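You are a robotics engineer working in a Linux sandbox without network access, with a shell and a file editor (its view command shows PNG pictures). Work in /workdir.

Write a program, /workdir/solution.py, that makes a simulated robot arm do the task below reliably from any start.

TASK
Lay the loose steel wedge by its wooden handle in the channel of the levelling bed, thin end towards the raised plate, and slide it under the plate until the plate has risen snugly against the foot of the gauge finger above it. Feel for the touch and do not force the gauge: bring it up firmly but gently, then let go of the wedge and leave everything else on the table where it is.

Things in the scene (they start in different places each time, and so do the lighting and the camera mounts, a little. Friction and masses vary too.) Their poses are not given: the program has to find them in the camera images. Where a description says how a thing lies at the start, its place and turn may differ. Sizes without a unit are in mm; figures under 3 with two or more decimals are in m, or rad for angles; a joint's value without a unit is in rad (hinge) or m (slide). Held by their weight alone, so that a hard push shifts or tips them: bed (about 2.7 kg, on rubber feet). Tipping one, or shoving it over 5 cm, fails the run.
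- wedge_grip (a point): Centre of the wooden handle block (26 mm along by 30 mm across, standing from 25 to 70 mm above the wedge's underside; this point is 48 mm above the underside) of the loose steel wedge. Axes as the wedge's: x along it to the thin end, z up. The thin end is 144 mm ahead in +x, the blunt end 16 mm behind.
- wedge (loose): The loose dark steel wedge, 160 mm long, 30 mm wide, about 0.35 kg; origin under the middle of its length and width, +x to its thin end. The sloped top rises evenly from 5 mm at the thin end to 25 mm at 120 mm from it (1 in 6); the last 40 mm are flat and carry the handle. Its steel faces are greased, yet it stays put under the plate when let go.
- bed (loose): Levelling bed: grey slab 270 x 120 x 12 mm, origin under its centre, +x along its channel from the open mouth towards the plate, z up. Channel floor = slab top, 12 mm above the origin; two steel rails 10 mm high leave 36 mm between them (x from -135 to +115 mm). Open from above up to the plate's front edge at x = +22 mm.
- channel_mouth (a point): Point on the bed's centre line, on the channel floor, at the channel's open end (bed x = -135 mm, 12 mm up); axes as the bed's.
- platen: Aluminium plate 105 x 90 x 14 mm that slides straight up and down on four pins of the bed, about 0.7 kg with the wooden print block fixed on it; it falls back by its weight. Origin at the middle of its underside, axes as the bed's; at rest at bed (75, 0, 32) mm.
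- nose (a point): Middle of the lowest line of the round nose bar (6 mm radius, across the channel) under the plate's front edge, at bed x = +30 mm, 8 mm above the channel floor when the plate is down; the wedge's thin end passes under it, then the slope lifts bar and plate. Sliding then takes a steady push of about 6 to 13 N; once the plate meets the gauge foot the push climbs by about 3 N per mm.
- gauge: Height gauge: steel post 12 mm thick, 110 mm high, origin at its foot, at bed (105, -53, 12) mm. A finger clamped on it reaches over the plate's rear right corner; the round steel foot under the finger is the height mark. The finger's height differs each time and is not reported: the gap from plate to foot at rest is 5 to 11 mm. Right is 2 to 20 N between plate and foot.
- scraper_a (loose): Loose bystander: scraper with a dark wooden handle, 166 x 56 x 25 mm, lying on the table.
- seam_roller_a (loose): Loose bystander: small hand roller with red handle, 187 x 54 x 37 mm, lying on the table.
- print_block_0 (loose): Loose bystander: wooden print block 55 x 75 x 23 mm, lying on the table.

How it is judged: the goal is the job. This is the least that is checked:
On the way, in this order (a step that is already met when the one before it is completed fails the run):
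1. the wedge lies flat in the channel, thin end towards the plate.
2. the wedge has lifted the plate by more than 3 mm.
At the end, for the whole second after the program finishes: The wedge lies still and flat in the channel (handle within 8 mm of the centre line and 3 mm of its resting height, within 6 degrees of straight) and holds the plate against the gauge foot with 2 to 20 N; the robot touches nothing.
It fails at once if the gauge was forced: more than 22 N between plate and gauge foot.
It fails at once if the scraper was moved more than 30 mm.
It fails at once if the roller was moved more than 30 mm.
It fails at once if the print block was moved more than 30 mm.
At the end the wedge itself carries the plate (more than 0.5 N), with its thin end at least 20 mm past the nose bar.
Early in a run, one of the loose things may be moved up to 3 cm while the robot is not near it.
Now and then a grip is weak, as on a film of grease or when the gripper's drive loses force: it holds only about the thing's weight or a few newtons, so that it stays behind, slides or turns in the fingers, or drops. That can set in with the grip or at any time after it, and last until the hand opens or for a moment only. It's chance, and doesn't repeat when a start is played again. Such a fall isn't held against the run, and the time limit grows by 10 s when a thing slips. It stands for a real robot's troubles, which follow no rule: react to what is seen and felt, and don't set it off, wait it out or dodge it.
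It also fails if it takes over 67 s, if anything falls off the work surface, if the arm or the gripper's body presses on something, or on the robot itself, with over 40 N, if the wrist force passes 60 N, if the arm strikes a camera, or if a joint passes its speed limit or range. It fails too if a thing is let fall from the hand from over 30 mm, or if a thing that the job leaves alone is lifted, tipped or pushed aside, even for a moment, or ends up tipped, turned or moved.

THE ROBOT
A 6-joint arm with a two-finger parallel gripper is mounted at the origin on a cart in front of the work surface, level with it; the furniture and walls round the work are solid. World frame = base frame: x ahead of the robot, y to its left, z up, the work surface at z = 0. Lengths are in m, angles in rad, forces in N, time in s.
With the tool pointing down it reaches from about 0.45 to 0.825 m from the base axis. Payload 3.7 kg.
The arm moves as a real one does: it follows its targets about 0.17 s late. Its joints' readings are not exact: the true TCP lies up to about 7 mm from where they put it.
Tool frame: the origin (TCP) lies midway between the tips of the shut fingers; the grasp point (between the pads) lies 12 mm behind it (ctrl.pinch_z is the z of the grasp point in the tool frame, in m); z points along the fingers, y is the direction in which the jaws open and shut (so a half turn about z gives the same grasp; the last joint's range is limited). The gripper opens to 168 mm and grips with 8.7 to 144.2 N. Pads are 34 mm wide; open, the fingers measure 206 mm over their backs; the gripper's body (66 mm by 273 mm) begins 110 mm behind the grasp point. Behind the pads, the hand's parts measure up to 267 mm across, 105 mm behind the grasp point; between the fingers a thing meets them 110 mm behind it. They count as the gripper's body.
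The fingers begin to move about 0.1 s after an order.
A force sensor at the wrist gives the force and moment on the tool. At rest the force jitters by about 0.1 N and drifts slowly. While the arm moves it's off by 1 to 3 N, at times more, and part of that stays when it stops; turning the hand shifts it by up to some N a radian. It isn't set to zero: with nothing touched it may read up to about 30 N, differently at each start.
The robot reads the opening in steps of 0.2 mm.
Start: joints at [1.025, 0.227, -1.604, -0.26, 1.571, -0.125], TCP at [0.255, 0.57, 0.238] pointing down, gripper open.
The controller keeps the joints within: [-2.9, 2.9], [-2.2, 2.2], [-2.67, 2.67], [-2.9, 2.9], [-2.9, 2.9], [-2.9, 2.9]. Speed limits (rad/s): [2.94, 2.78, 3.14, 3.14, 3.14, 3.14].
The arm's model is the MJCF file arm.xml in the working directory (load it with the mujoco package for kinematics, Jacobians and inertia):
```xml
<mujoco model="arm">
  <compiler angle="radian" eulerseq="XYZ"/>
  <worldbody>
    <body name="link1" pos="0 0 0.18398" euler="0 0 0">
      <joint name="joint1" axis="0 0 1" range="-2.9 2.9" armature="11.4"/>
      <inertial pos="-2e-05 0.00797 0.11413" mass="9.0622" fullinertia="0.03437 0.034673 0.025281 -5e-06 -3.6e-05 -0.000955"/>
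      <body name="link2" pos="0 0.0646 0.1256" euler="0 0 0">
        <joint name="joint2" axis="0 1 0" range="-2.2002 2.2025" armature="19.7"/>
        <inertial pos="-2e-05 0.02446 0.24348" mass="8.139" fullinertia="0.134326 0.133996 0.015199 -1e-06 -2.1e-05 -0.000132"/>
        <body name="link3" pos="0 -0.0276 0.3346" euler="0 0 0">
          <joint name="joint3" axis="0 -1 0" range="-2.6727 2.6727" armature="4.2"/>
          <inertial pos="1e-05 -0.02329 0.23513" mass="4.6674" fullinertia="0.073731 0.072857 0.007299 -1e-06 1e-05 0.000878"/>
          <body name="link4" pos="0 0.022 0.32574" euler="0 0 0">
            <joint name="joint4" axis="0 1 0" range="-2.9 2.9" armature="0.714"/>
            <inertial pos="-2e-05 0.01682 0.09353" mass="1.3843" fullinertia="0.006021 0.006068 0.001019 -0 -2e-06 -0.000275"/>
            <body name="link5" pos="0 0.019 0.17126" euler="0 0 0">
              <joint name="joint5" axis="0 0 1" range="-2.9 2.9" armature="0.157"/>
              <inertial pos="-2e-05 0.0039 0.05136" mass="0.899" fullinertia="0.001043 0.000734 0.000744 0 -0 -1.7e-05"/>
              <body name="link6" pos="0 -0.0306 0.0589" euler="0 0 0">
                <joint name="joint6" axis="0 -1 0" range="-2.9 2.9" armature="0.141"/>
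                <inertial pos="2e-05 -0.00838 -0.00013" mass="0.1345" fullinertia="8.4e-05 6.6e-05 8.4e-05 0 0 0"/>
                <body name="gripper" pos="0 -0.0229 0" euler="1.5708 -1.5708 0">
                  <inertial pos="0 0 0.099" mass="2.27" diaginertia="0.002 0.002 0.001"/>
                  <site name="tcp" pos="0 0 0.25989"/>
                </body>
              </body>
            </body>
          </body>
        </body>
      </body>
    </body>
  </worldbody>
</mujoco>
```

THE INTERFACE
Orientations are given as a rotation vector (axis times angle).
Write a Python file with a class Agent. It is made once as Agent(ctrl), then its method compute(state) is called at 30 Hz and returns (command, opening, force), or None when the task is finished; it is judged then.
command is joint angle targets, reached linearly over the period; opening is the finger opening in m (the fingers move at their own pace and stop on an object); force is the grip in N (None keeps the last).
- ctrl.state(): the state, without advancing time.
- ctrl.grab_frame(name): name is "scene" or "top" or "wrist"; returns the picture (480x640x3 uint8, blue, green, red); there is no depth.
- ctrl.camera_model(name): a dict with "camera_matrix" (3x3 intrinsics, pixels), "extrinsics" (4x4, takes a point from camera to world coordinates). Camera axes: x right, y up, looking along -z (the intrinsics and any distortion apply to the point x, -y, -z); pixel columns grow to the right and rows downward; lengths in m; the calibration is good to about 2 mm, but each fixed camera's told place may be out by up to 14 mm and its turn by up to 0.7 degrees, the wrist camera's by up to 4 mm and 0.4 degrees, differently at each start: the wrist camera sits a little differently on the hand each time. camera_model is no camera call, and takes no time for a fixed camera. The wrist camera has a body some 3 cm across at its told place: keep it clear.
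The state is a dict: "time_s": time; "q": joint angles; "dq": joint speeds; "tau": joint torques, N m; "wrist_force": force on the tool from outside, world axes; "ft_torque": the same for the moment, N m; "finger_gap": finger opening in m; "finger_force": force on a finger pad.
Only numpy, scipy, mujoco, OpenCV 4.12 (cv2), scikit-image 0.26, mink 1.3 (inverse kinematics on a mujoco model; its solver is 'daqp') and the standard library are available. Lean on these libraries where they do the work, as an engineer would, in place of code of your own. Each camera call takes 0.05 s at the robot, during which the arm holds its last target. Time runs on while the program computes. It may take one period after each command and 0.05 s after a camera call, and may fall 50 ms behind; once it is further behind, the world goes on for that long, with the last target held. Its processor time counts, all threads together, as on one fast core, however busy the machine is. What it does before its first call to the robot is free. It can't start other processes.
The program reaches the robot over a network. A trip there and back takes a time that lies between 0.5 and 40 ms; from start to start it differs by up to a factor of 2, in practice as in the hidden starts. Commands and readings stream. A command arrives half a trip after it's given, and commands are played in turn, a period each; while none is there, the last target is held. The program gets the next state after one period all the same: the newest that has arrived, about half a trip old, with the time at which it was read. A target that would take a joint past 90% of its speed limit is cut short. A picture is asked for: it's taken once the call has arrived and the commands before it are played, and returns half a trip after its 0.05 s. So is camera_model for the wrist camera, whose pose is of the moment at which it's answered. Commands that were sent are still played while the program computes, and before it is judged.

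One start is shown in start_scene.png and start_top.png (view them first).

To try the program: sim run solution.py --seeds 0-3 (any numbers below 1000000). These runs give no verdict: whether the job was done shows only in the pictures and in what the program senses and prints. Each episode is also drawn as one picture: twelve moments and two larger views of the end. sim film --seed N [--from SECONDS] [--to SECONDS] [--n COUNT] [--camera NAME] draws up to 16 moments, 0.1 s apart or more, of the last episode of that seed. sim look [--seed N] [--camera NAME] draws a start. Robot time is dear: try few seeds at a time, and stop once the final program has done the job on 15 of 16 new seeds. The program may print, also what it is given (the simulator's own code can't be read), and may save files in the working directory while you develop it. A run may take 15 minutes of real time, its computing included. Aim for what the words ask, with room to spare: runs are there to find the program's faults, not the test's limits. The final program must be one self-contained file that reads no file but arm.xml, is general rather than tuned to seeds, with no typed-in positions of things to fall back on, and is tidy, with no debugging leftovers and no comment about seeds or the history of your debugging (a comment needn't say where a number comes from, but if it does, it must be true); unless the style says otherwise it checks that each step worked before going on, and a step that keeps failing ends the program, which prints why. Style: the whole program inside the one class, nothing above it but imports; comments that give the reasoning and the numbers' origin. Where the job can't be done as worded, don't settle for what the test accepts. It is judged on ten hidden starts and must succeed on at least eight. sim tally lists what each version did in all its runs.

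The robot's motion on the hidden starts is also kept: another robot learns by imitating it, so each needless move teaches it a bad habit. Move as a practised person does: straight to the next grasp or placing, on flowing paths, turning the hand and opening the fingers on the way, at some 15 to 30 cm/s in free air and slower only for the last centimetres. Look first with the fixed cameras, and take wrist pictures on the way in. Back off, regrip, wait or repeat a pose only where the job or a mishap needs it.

View /workdir/start_scene.png

View /workdir/start_top.png

```bash
cd /workdir; ls -la; sim --help; sim run --help; sim look --help; sim film --help; nproc; python -V
```

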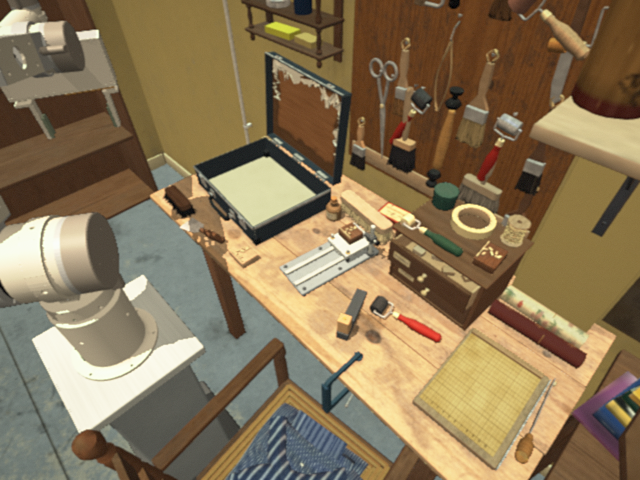

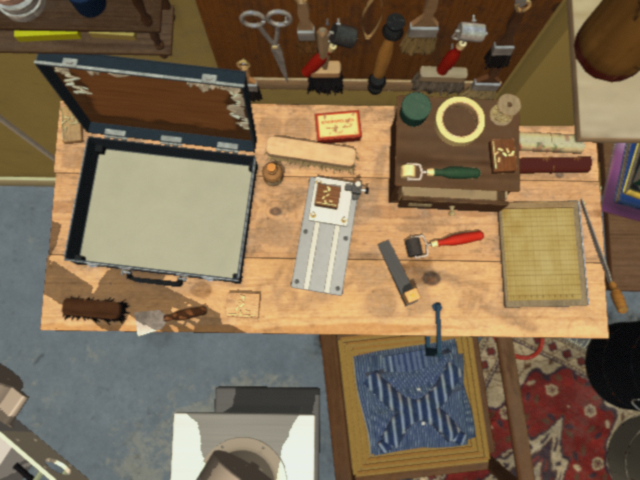

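```text
total 908
drwxr-xr-x  3 agent agent   4096 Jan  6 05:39 .
drwxr-xr-x 23 root  root    4096 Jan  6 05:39 ..
-rw-r--r--  1 agent agent   2089 Jan  1  1970 arm.xml
drwxr-xr-x  2 agent agent   4096 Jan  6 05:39 pics
-rw-r--r--  1 agent agent 499104 Jan  1  1970 start_scene.png
-rw-r--r--  1 agent agent 412532 Jan  1  1970 start_top.png
usage: sim [-h] {run,look,film,tally} ...

positional arguments:
  {run,look,film,tally}

options:
  -h, --help            show this help message and exit
usage: sim run [-h] [--seeds SEEDS] [--film] program

positional arguments:
  program

options:
  -h, --help     show this help message and exit
  --seeds SEEDS
  --film
usage: sim look [-h] [--seed SEED] [--camera CAMERA]

options:
  -h, --help       show this help message and exit
  --seed SEED
  --camera CAMERA
usage: sim film [-h] [--seed SEED] [--from START] [--to STOP] [--n N]
                [--camera CAMERA]

options:
  -h, --help       show this help message and exit
  --seed SEED
  --from START
  --to STOP
  --n N
  --camera CAMERA
4
Python 3.13.15
```

```bash
cd /workdir; for s in 0 1 2 3 4 5; do sim look --seed $s --camera top; done; sim look --seed 0 --camera wrist; ls pics; sim tally
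```

```text
picture: /workdir/pics/look_1.png
picture: /workdir/pics/look_2.png
picture: /workdir/pics/look_3.png
picture: /workdir/pics/look_4.png
picture: /workdir/pics/look_5.png
picture: /workdir/pics/look_6.png
picture: /workdir/pics/look_7.png
look_1.png
look_2.png
look_3.png
look_4.png
look_5.png
look_6.png
look_7.png
no runs yet
```

```bash
cd /workdir; mkdir -p dev; python -c "
import cv2,numpy as np
I=[cv2.imread(f'pics/look_{i}.png') for i in range(1,7)]
print(I[0].shape)
cv2.imwrite('dev/m.png',np.vstack([np.hstack(I[:3]),np.hstack(I[3:])]))"
```

View /workdir/dev/m.png

View /workdir/pics/look_7.png

```text
(480, 640, 3)
```

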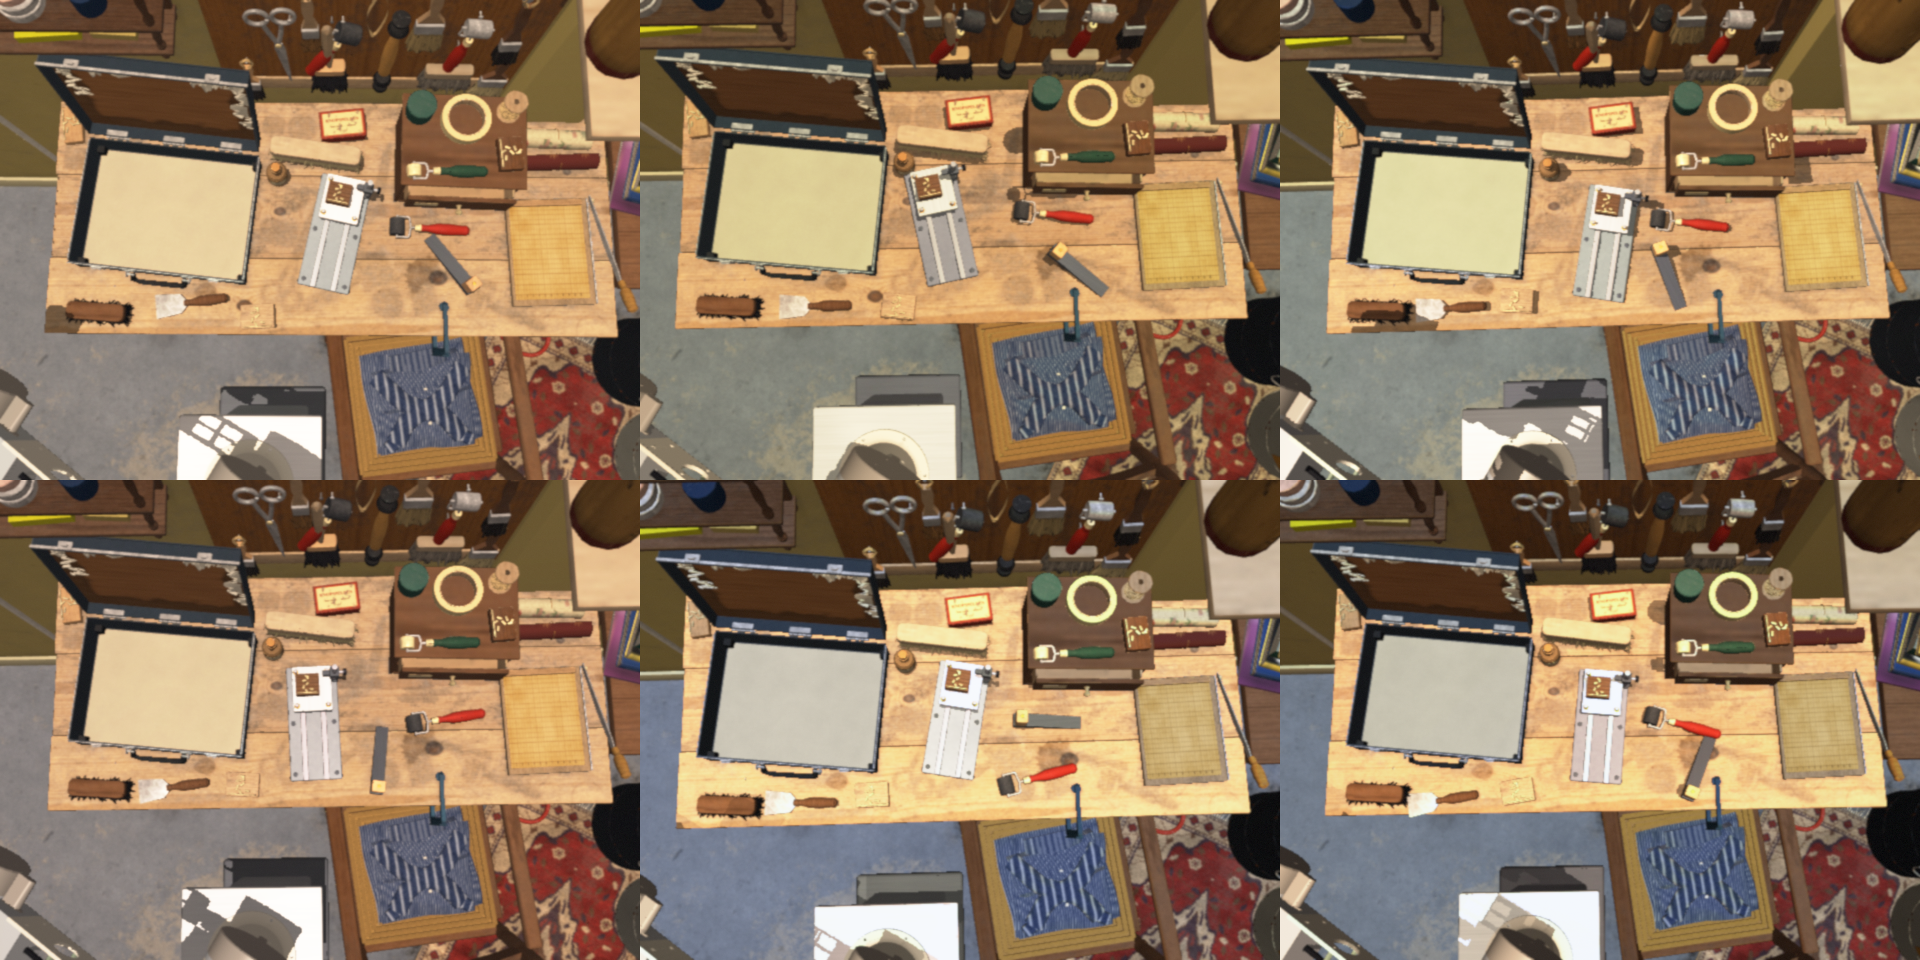

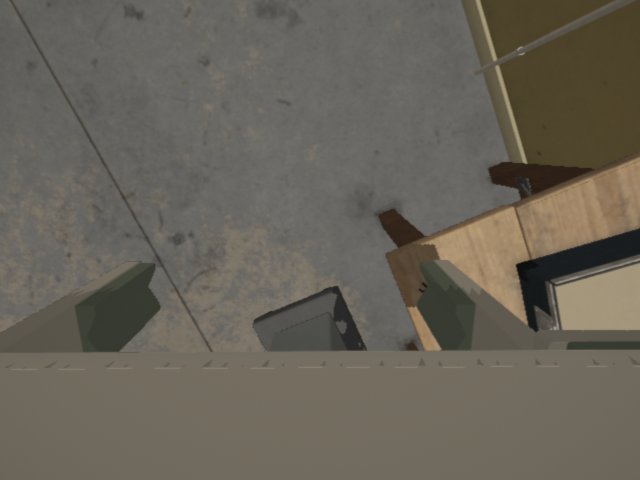

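```bash
cd /workdir; cat > dev/probe0.py <<'E'
import numpy as np, pickle, time
class Agent:
    def __init__(s,c):
        s.c=c
    def compute(s,st):
        c=s.c
        d={'st':st}
        for n in ('top','scene','wrist'):
            d[n]=(c.grab_frame(n),c.camera_model(n))
        pickle.dump(d,open(f'/workdir/dev/p0_{time.time():.3f}.pkl','wb'))
        np.set_printoptions(precision=4,suppress=True)
        print(st,c.pinch_z,[a for a in dir(c) if a[0]!='_'])
        for n in ('top','scene','wrist'): print(n,d[n][1])
        return None
E
time sim run dev/probe0.py --seeds 0; ls dev
```

```text
seed 0: ran (1.55 s)
  peaks (forces smoothed over 0.04 s; joint_speed as a share of its limit): {'wrist_N': 0.03, 'joint_speed': 0.0}
  printed:
    {'time_s': 0.0, 'q': array([ 1.0249,  0.2272, -1.605 , -0.2595,  1.5708, -0.1251]), 'dq': array([ 0.0009, -0.0004, -0.0019, -0.0005, -0.0013,  0.    ]), 'tau': array([  0.0111, -44.7217,  33.6926,  -8.812 ,   0.0064,   0.0055]), 'wrist_force': array([  8.5744,  16.5751, -27.7694]), 'ft_torque': array([ 0.388 , -0.4991, -0.1773]), 'finger_force': 0.0, 'finger_gap': 0.168103} -0.0115 ['Unreachable', 'camera_model', 'grab_frame', 'pinch_z', 'state']
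    top {'camera_matrix': array([[623.7465,   0.    , 317.8474],
           [  0.    , 623.7465, 242.6024],
           [  0.    ,   0.    ,   1.    ]]), 'extrinsics': array([[-0.0031,  0.9868, -0.1622,  0.3133],
           [-1.    , -0.0028,  0.0019, -0.1469],
           [ 0.0015,  0.1622,  0.9868,  1.4485],
           [ 0.    ,  0.    ,  0.    ,  1.    ]])}
    scene {'camera_matrix': array([[400.386 ,   0.    , 318.8849],
           [  0.    , 400.386 , 241.6423],
           [  0.    ,   0.    ,   1.    ]]), 'extrinsics': array([[ 0.7316,  0.5072, -0.4555,  0.0107],
           [-0.6811,  0.5145, -0.521 , -0.7504],
           [-0.0299,  0.6914,  0.7218,  0.8537],
           [ 0.    ,  0.    ,  0.    ,  1.    ]])}
    wrist {'camera_matrix': array([[361.9549,   0.    , 322.0167],
           [  0.    , 361.9549, 238.3468],
           [  0.    ,   0.    ,   1.    ]]), 'extrinsics': array([[ 0.9131,  0.3945,  0.1035,  0.3122],
           [-0.4078,  0.8832,  0.2315,  0.6392],
           [-0.0001, -0.2536,  0.9673,  0.4575],
           [ 0.    ,  0.    ,  0.    ,  1.    ]])}
1 run
m.png
p0_1799214975.746.pkl
probe0.py

real	0m4.266s
user	0m0.021s
sys	0m0.014s
```

```bash
cd /workdir; cat > dev/k.py <<'E'
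import mujoco,numpy as np,pickle,glob,cv2
np.set_printoptions(precision=4,suppress=True)
m=mujoco.MjModel.from_xml_path('arm.xml');d=mujoco.MjData(m)
def fk(q):
    d.qpos[:]=q;mujoco.mj_kinematics(m,d);T=np.eye(4);T[:3,:3]=d.site_xmat[0].reshape(3,3);T[:3,3]=d.site_xpos[0];return T
if __name__=='__main__':
    D=pickle.load(open(glob.glob('dev/p0*')[0],'rb'))
    T=fk(D['st']['q']);print(T);print(np.linalg.inv(T)@D['wrist'][1]['extrinsics'])
    print(fk([0,.227,-1.604,-.26,1.571,0]));print(d.xpos);print(fk([0,.227,-1.604,-.26,1.571,0.5]))
    cv2.imwrite('dev/m.png',np.hstack([cv2.resize(D['top'][0][130:370,260:520],None,fx=4,fy=4,interpolation=cv2.INTER_CUBIC),cv2.resize(D['scene'][0][180:420,250:480],None,fx=4,fy=4,interpolation=cv2.INTER_CUBIC)]))
E
python dev/k.py; for s in $(seq 6 29); do sim look --seed $s --camera top >/dev/null; done; python -c "
import cv2,numpy as np
I=[cv2.imread(f'pics/look_{i}.png')[120:360,220:540] for i in range(8,32)]
cv2.imwrite('dev/m2.png',np.vstack([np.hstack(I[i:i+6]) for i in range(0,24,6)]))"
```

View /workdir/dev/m.png

View /workdir/dev/m2.png

```text
[[ 0.4085  0.9128 -0.001   0.255 ]
 [ 0.9128 -0.4085 -0.0016  0.5701]
 [-0.0018 -0.0002 -1.      0.2376]
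 [ 0.      0.      0.      1.    ]]
[[ 0.0007  0.9678  0.2518  0.086 ]
 [ 1.     -0.0007 -0.0004  0.0239]
 [-0.0002  0.2518 -0.9678 -0.2201]
 [ 0.      0.      0.      1.    ]]
[[ 1.     -0.     -0.0002  0.6202]
 [-0.     -1.      0.0002  0.0781]
 [-0.0002 -0.0002 -1.      0.2384]
 [ 0.      0.      0.      1.    ]]
[[0.     0.     0.    ]
 [0.     0.     0.184 ]
 [0.     0.0646 0.3096]
 [0.0753 0.037  0.6356]
 [0.3901 0.059  0.5518]
 [0.5613 0.078  0.5518]
 [0.6202 0.078  0.5211]
 [0.6202 0.078  0.4982]]
[[ 0.8776 -0.4794 -0.0002  0.6202]
 [-0.4794 -0.8776  0.0002  0.0781]
 [-0.0003 -0.0001 -1.      0.2384]
 [ 0.      0.      0.      1.    ]]
```

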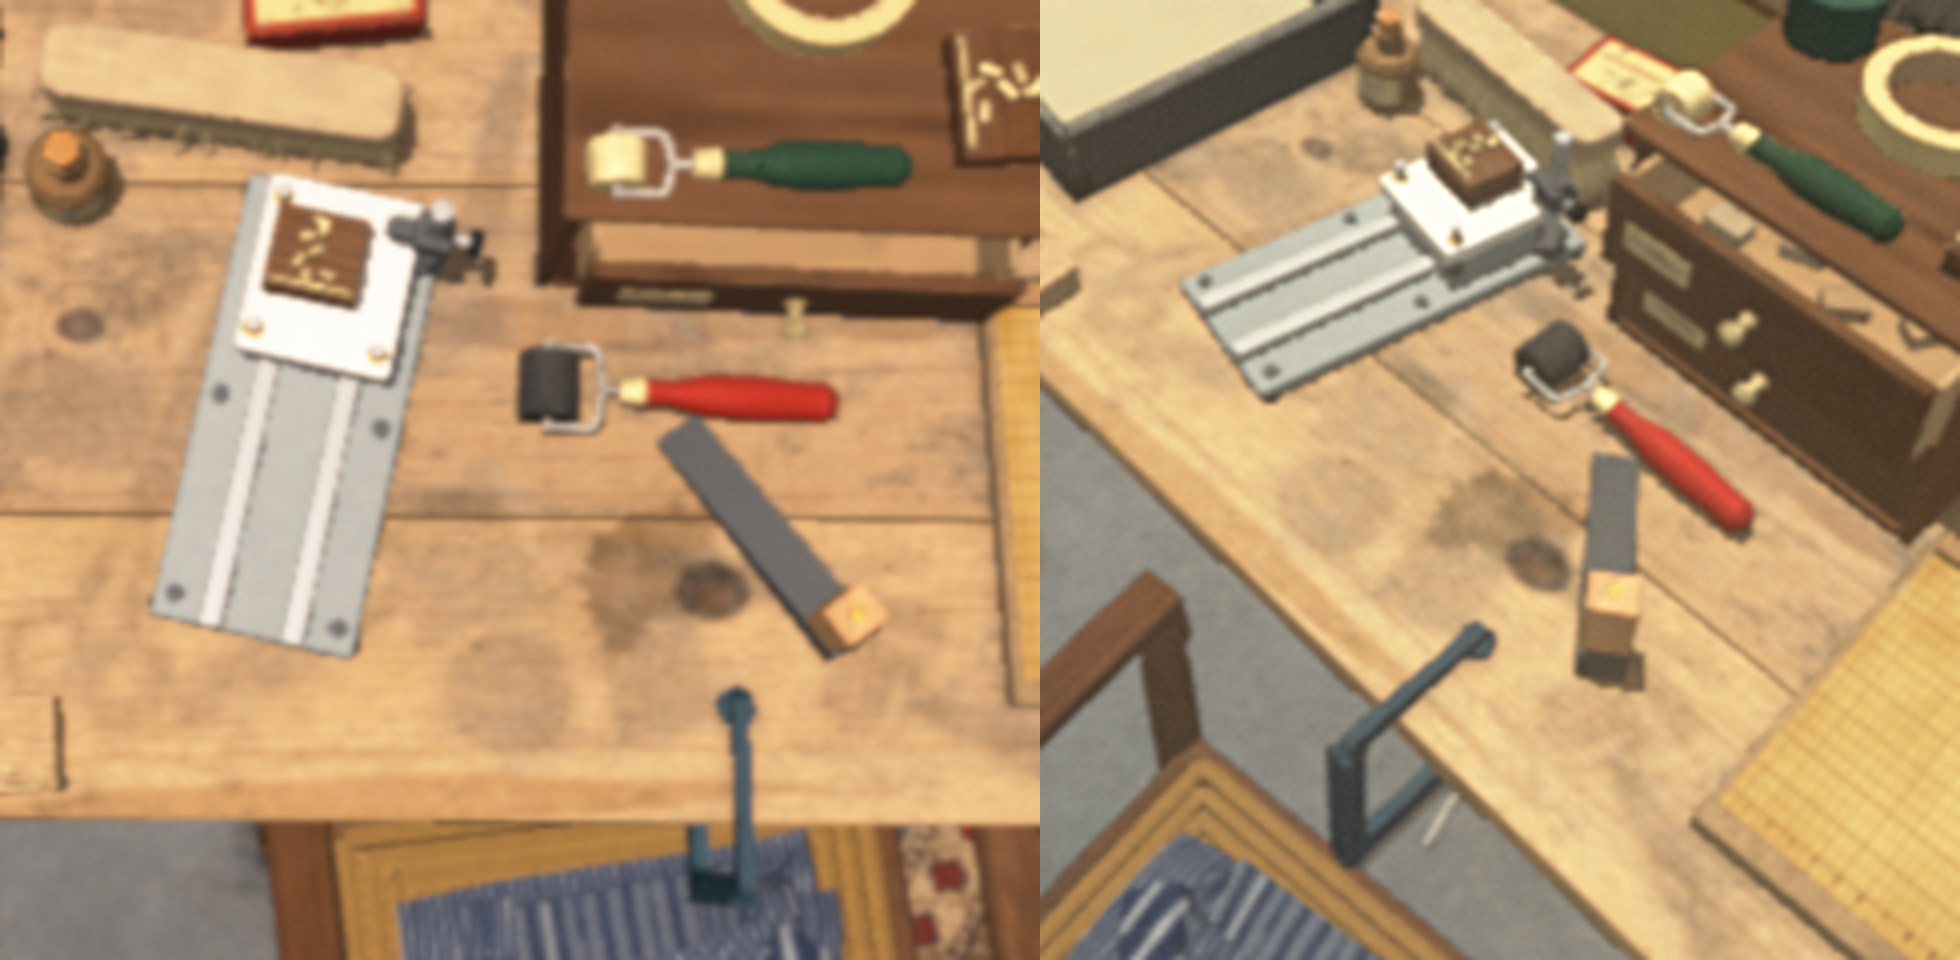

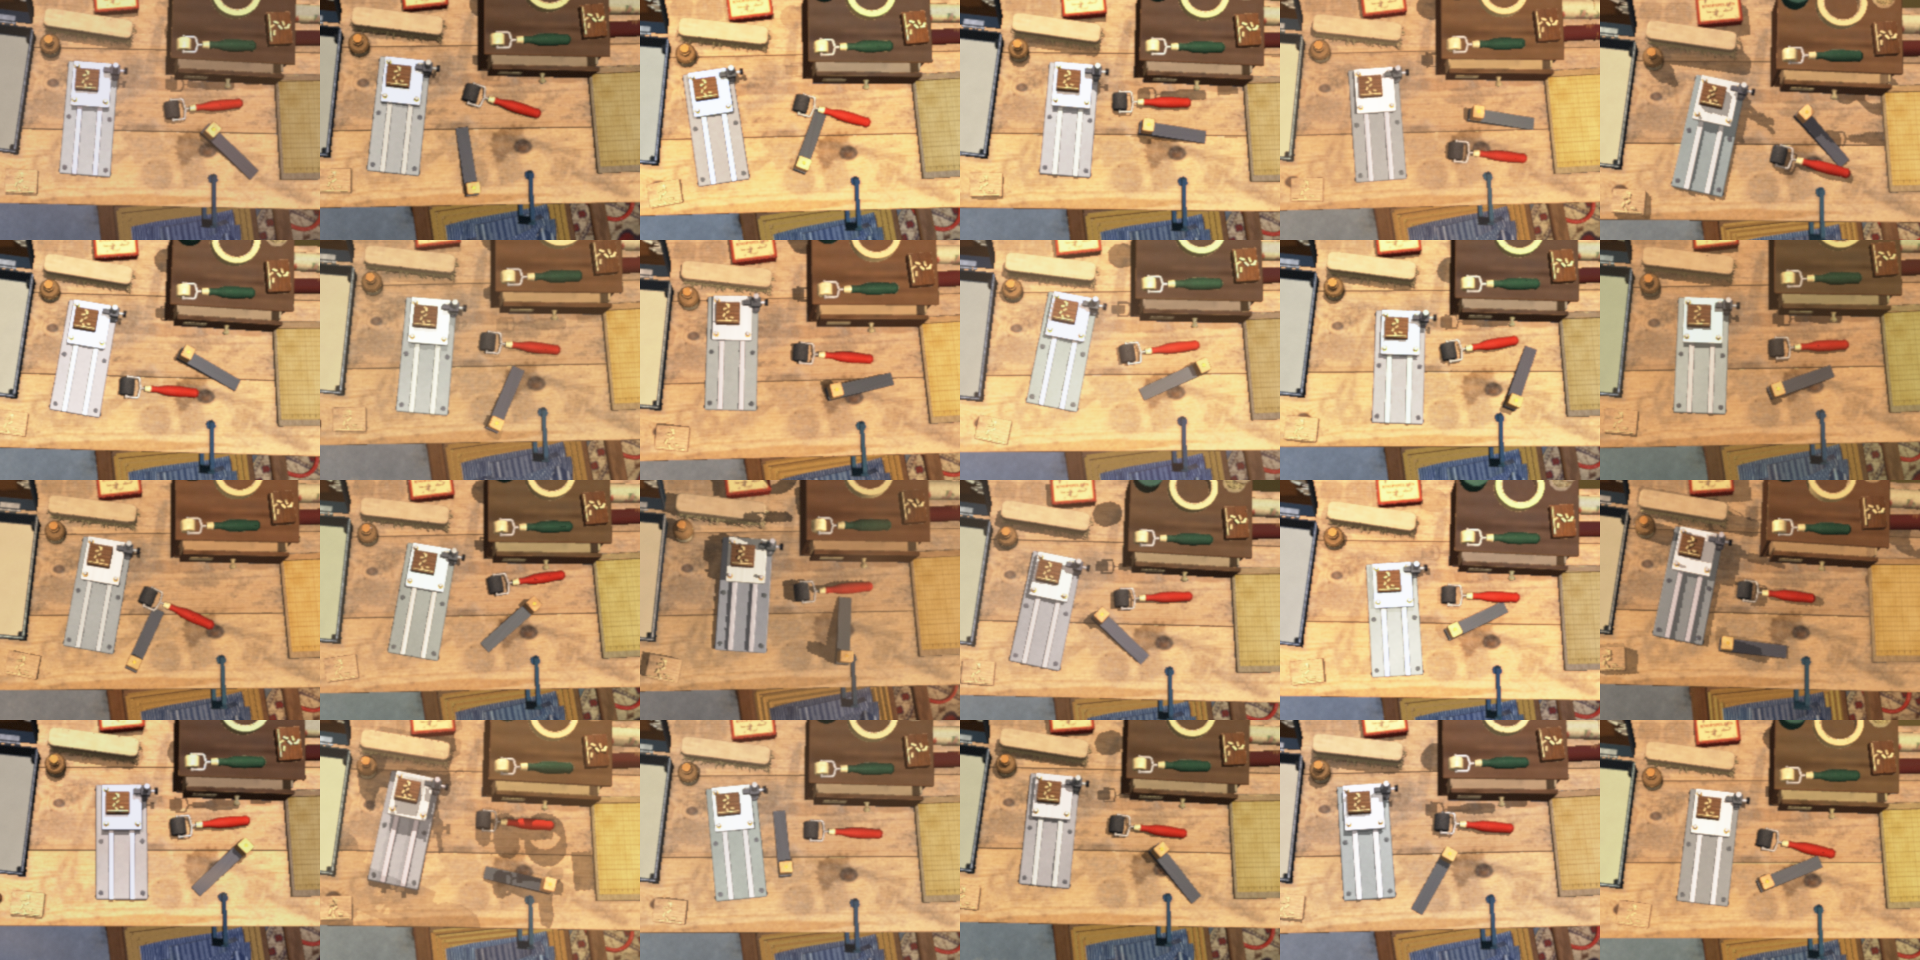

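```bash
cd /workdir; cat > dev/tri.py <<'E'
from k import *
D=pickle.load(open(glob.glob('dev/p0*')[0],'rb'))
def ray(n,u,v):
    c=D[n][1];K=c['camera_matrix'];E=c['extrinsics']
    r=E[:3,:3]@np.array([(u-K[0,2])/K[0,0],-(v-K[1,2])/K[1,1],-1]);return E[:3,3],r/np.linalg.norm(r)
def tri(a,b):
    o1,r1=ray('top',*a);o2,r2=ray('scene',*b)
    t=np.linalg.lstsq(np.c_[r1,-r2],o2-o1,rcond=None)[0];p,q=o1+t[0]*r1,o2+t[1]*r2
    return (p+q)/2,np.linalg.norm(p-q)
z=lambda a,b:tri((260+a[0]/4-.4,130+a[1]/4-.4),(250+(b[0]-1040)/4-.4,180+b[1]/4-.4))
print('handle',z((858,612),(1613,591)))
print('clamp tip',z((736,700),(1477,635)))
print('clamp corner',z((745,895),(1340,752)))
print('chest top corner',z((565,218),(1632,110)))
print('drawer corner',z((580,265),(1615,180)))
print('green end',z((908,165),(1895,225)))
print('knob',z((795,325),(1728,332)))
print('screw',z((175,593),(1205,282)),z((338,628),(1271,371)),z((220,393),(1350,218)),z((380,428),(1421,302)))
cv2.imwrite('dev/m.png',np.hstack([cv2.resize(D[n][0],None,fx=1.5,fy=1.5) for n in('top','scene')]))
E
python dev/tri.py
```

View /workdir/dev/m.png

```text
handle (array([ 0.4473, -0.4951,  0.0654]), np.float64(0.00550209155491588))
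clamp tip (array([ 0.4019, -0.4381,  0.0016]), np.float64(0.00732659193419716))
clamp corner (array([ 0.2903, -0.4379,  0.0078]), np.float64(0.008565842593601821))
chest top corner (array([ 0.6436, -0.3231,  0.1939]), np.float64(0.00458504209988692))
drawer corner (array([ 0.6257, -0.3339,  0.1546]), np.float64(0.0016621048580012562))
green end (array([ 0.6659, -0.4968,  0.2036]), np.float64(0.002684456464355107))
knob (array([ 0.5959, -0.4507,  0.131 ]), np.float64(0.006705269872087584))
screw (array([ 0.4637, -0.1143,  0.0143]), np.float64(0.006865118253494188)) (array([ 0.4432, -0.208 ,  0.0137]), np.float64(0.007073475986356147)) (array([ 0.5814, -0.1405,  0.0146]), np.float64(0.006122307224049841)) (array([ 0.5609, -0.2339,  0.012 ]), np.float64(0.005928477542032544))
```

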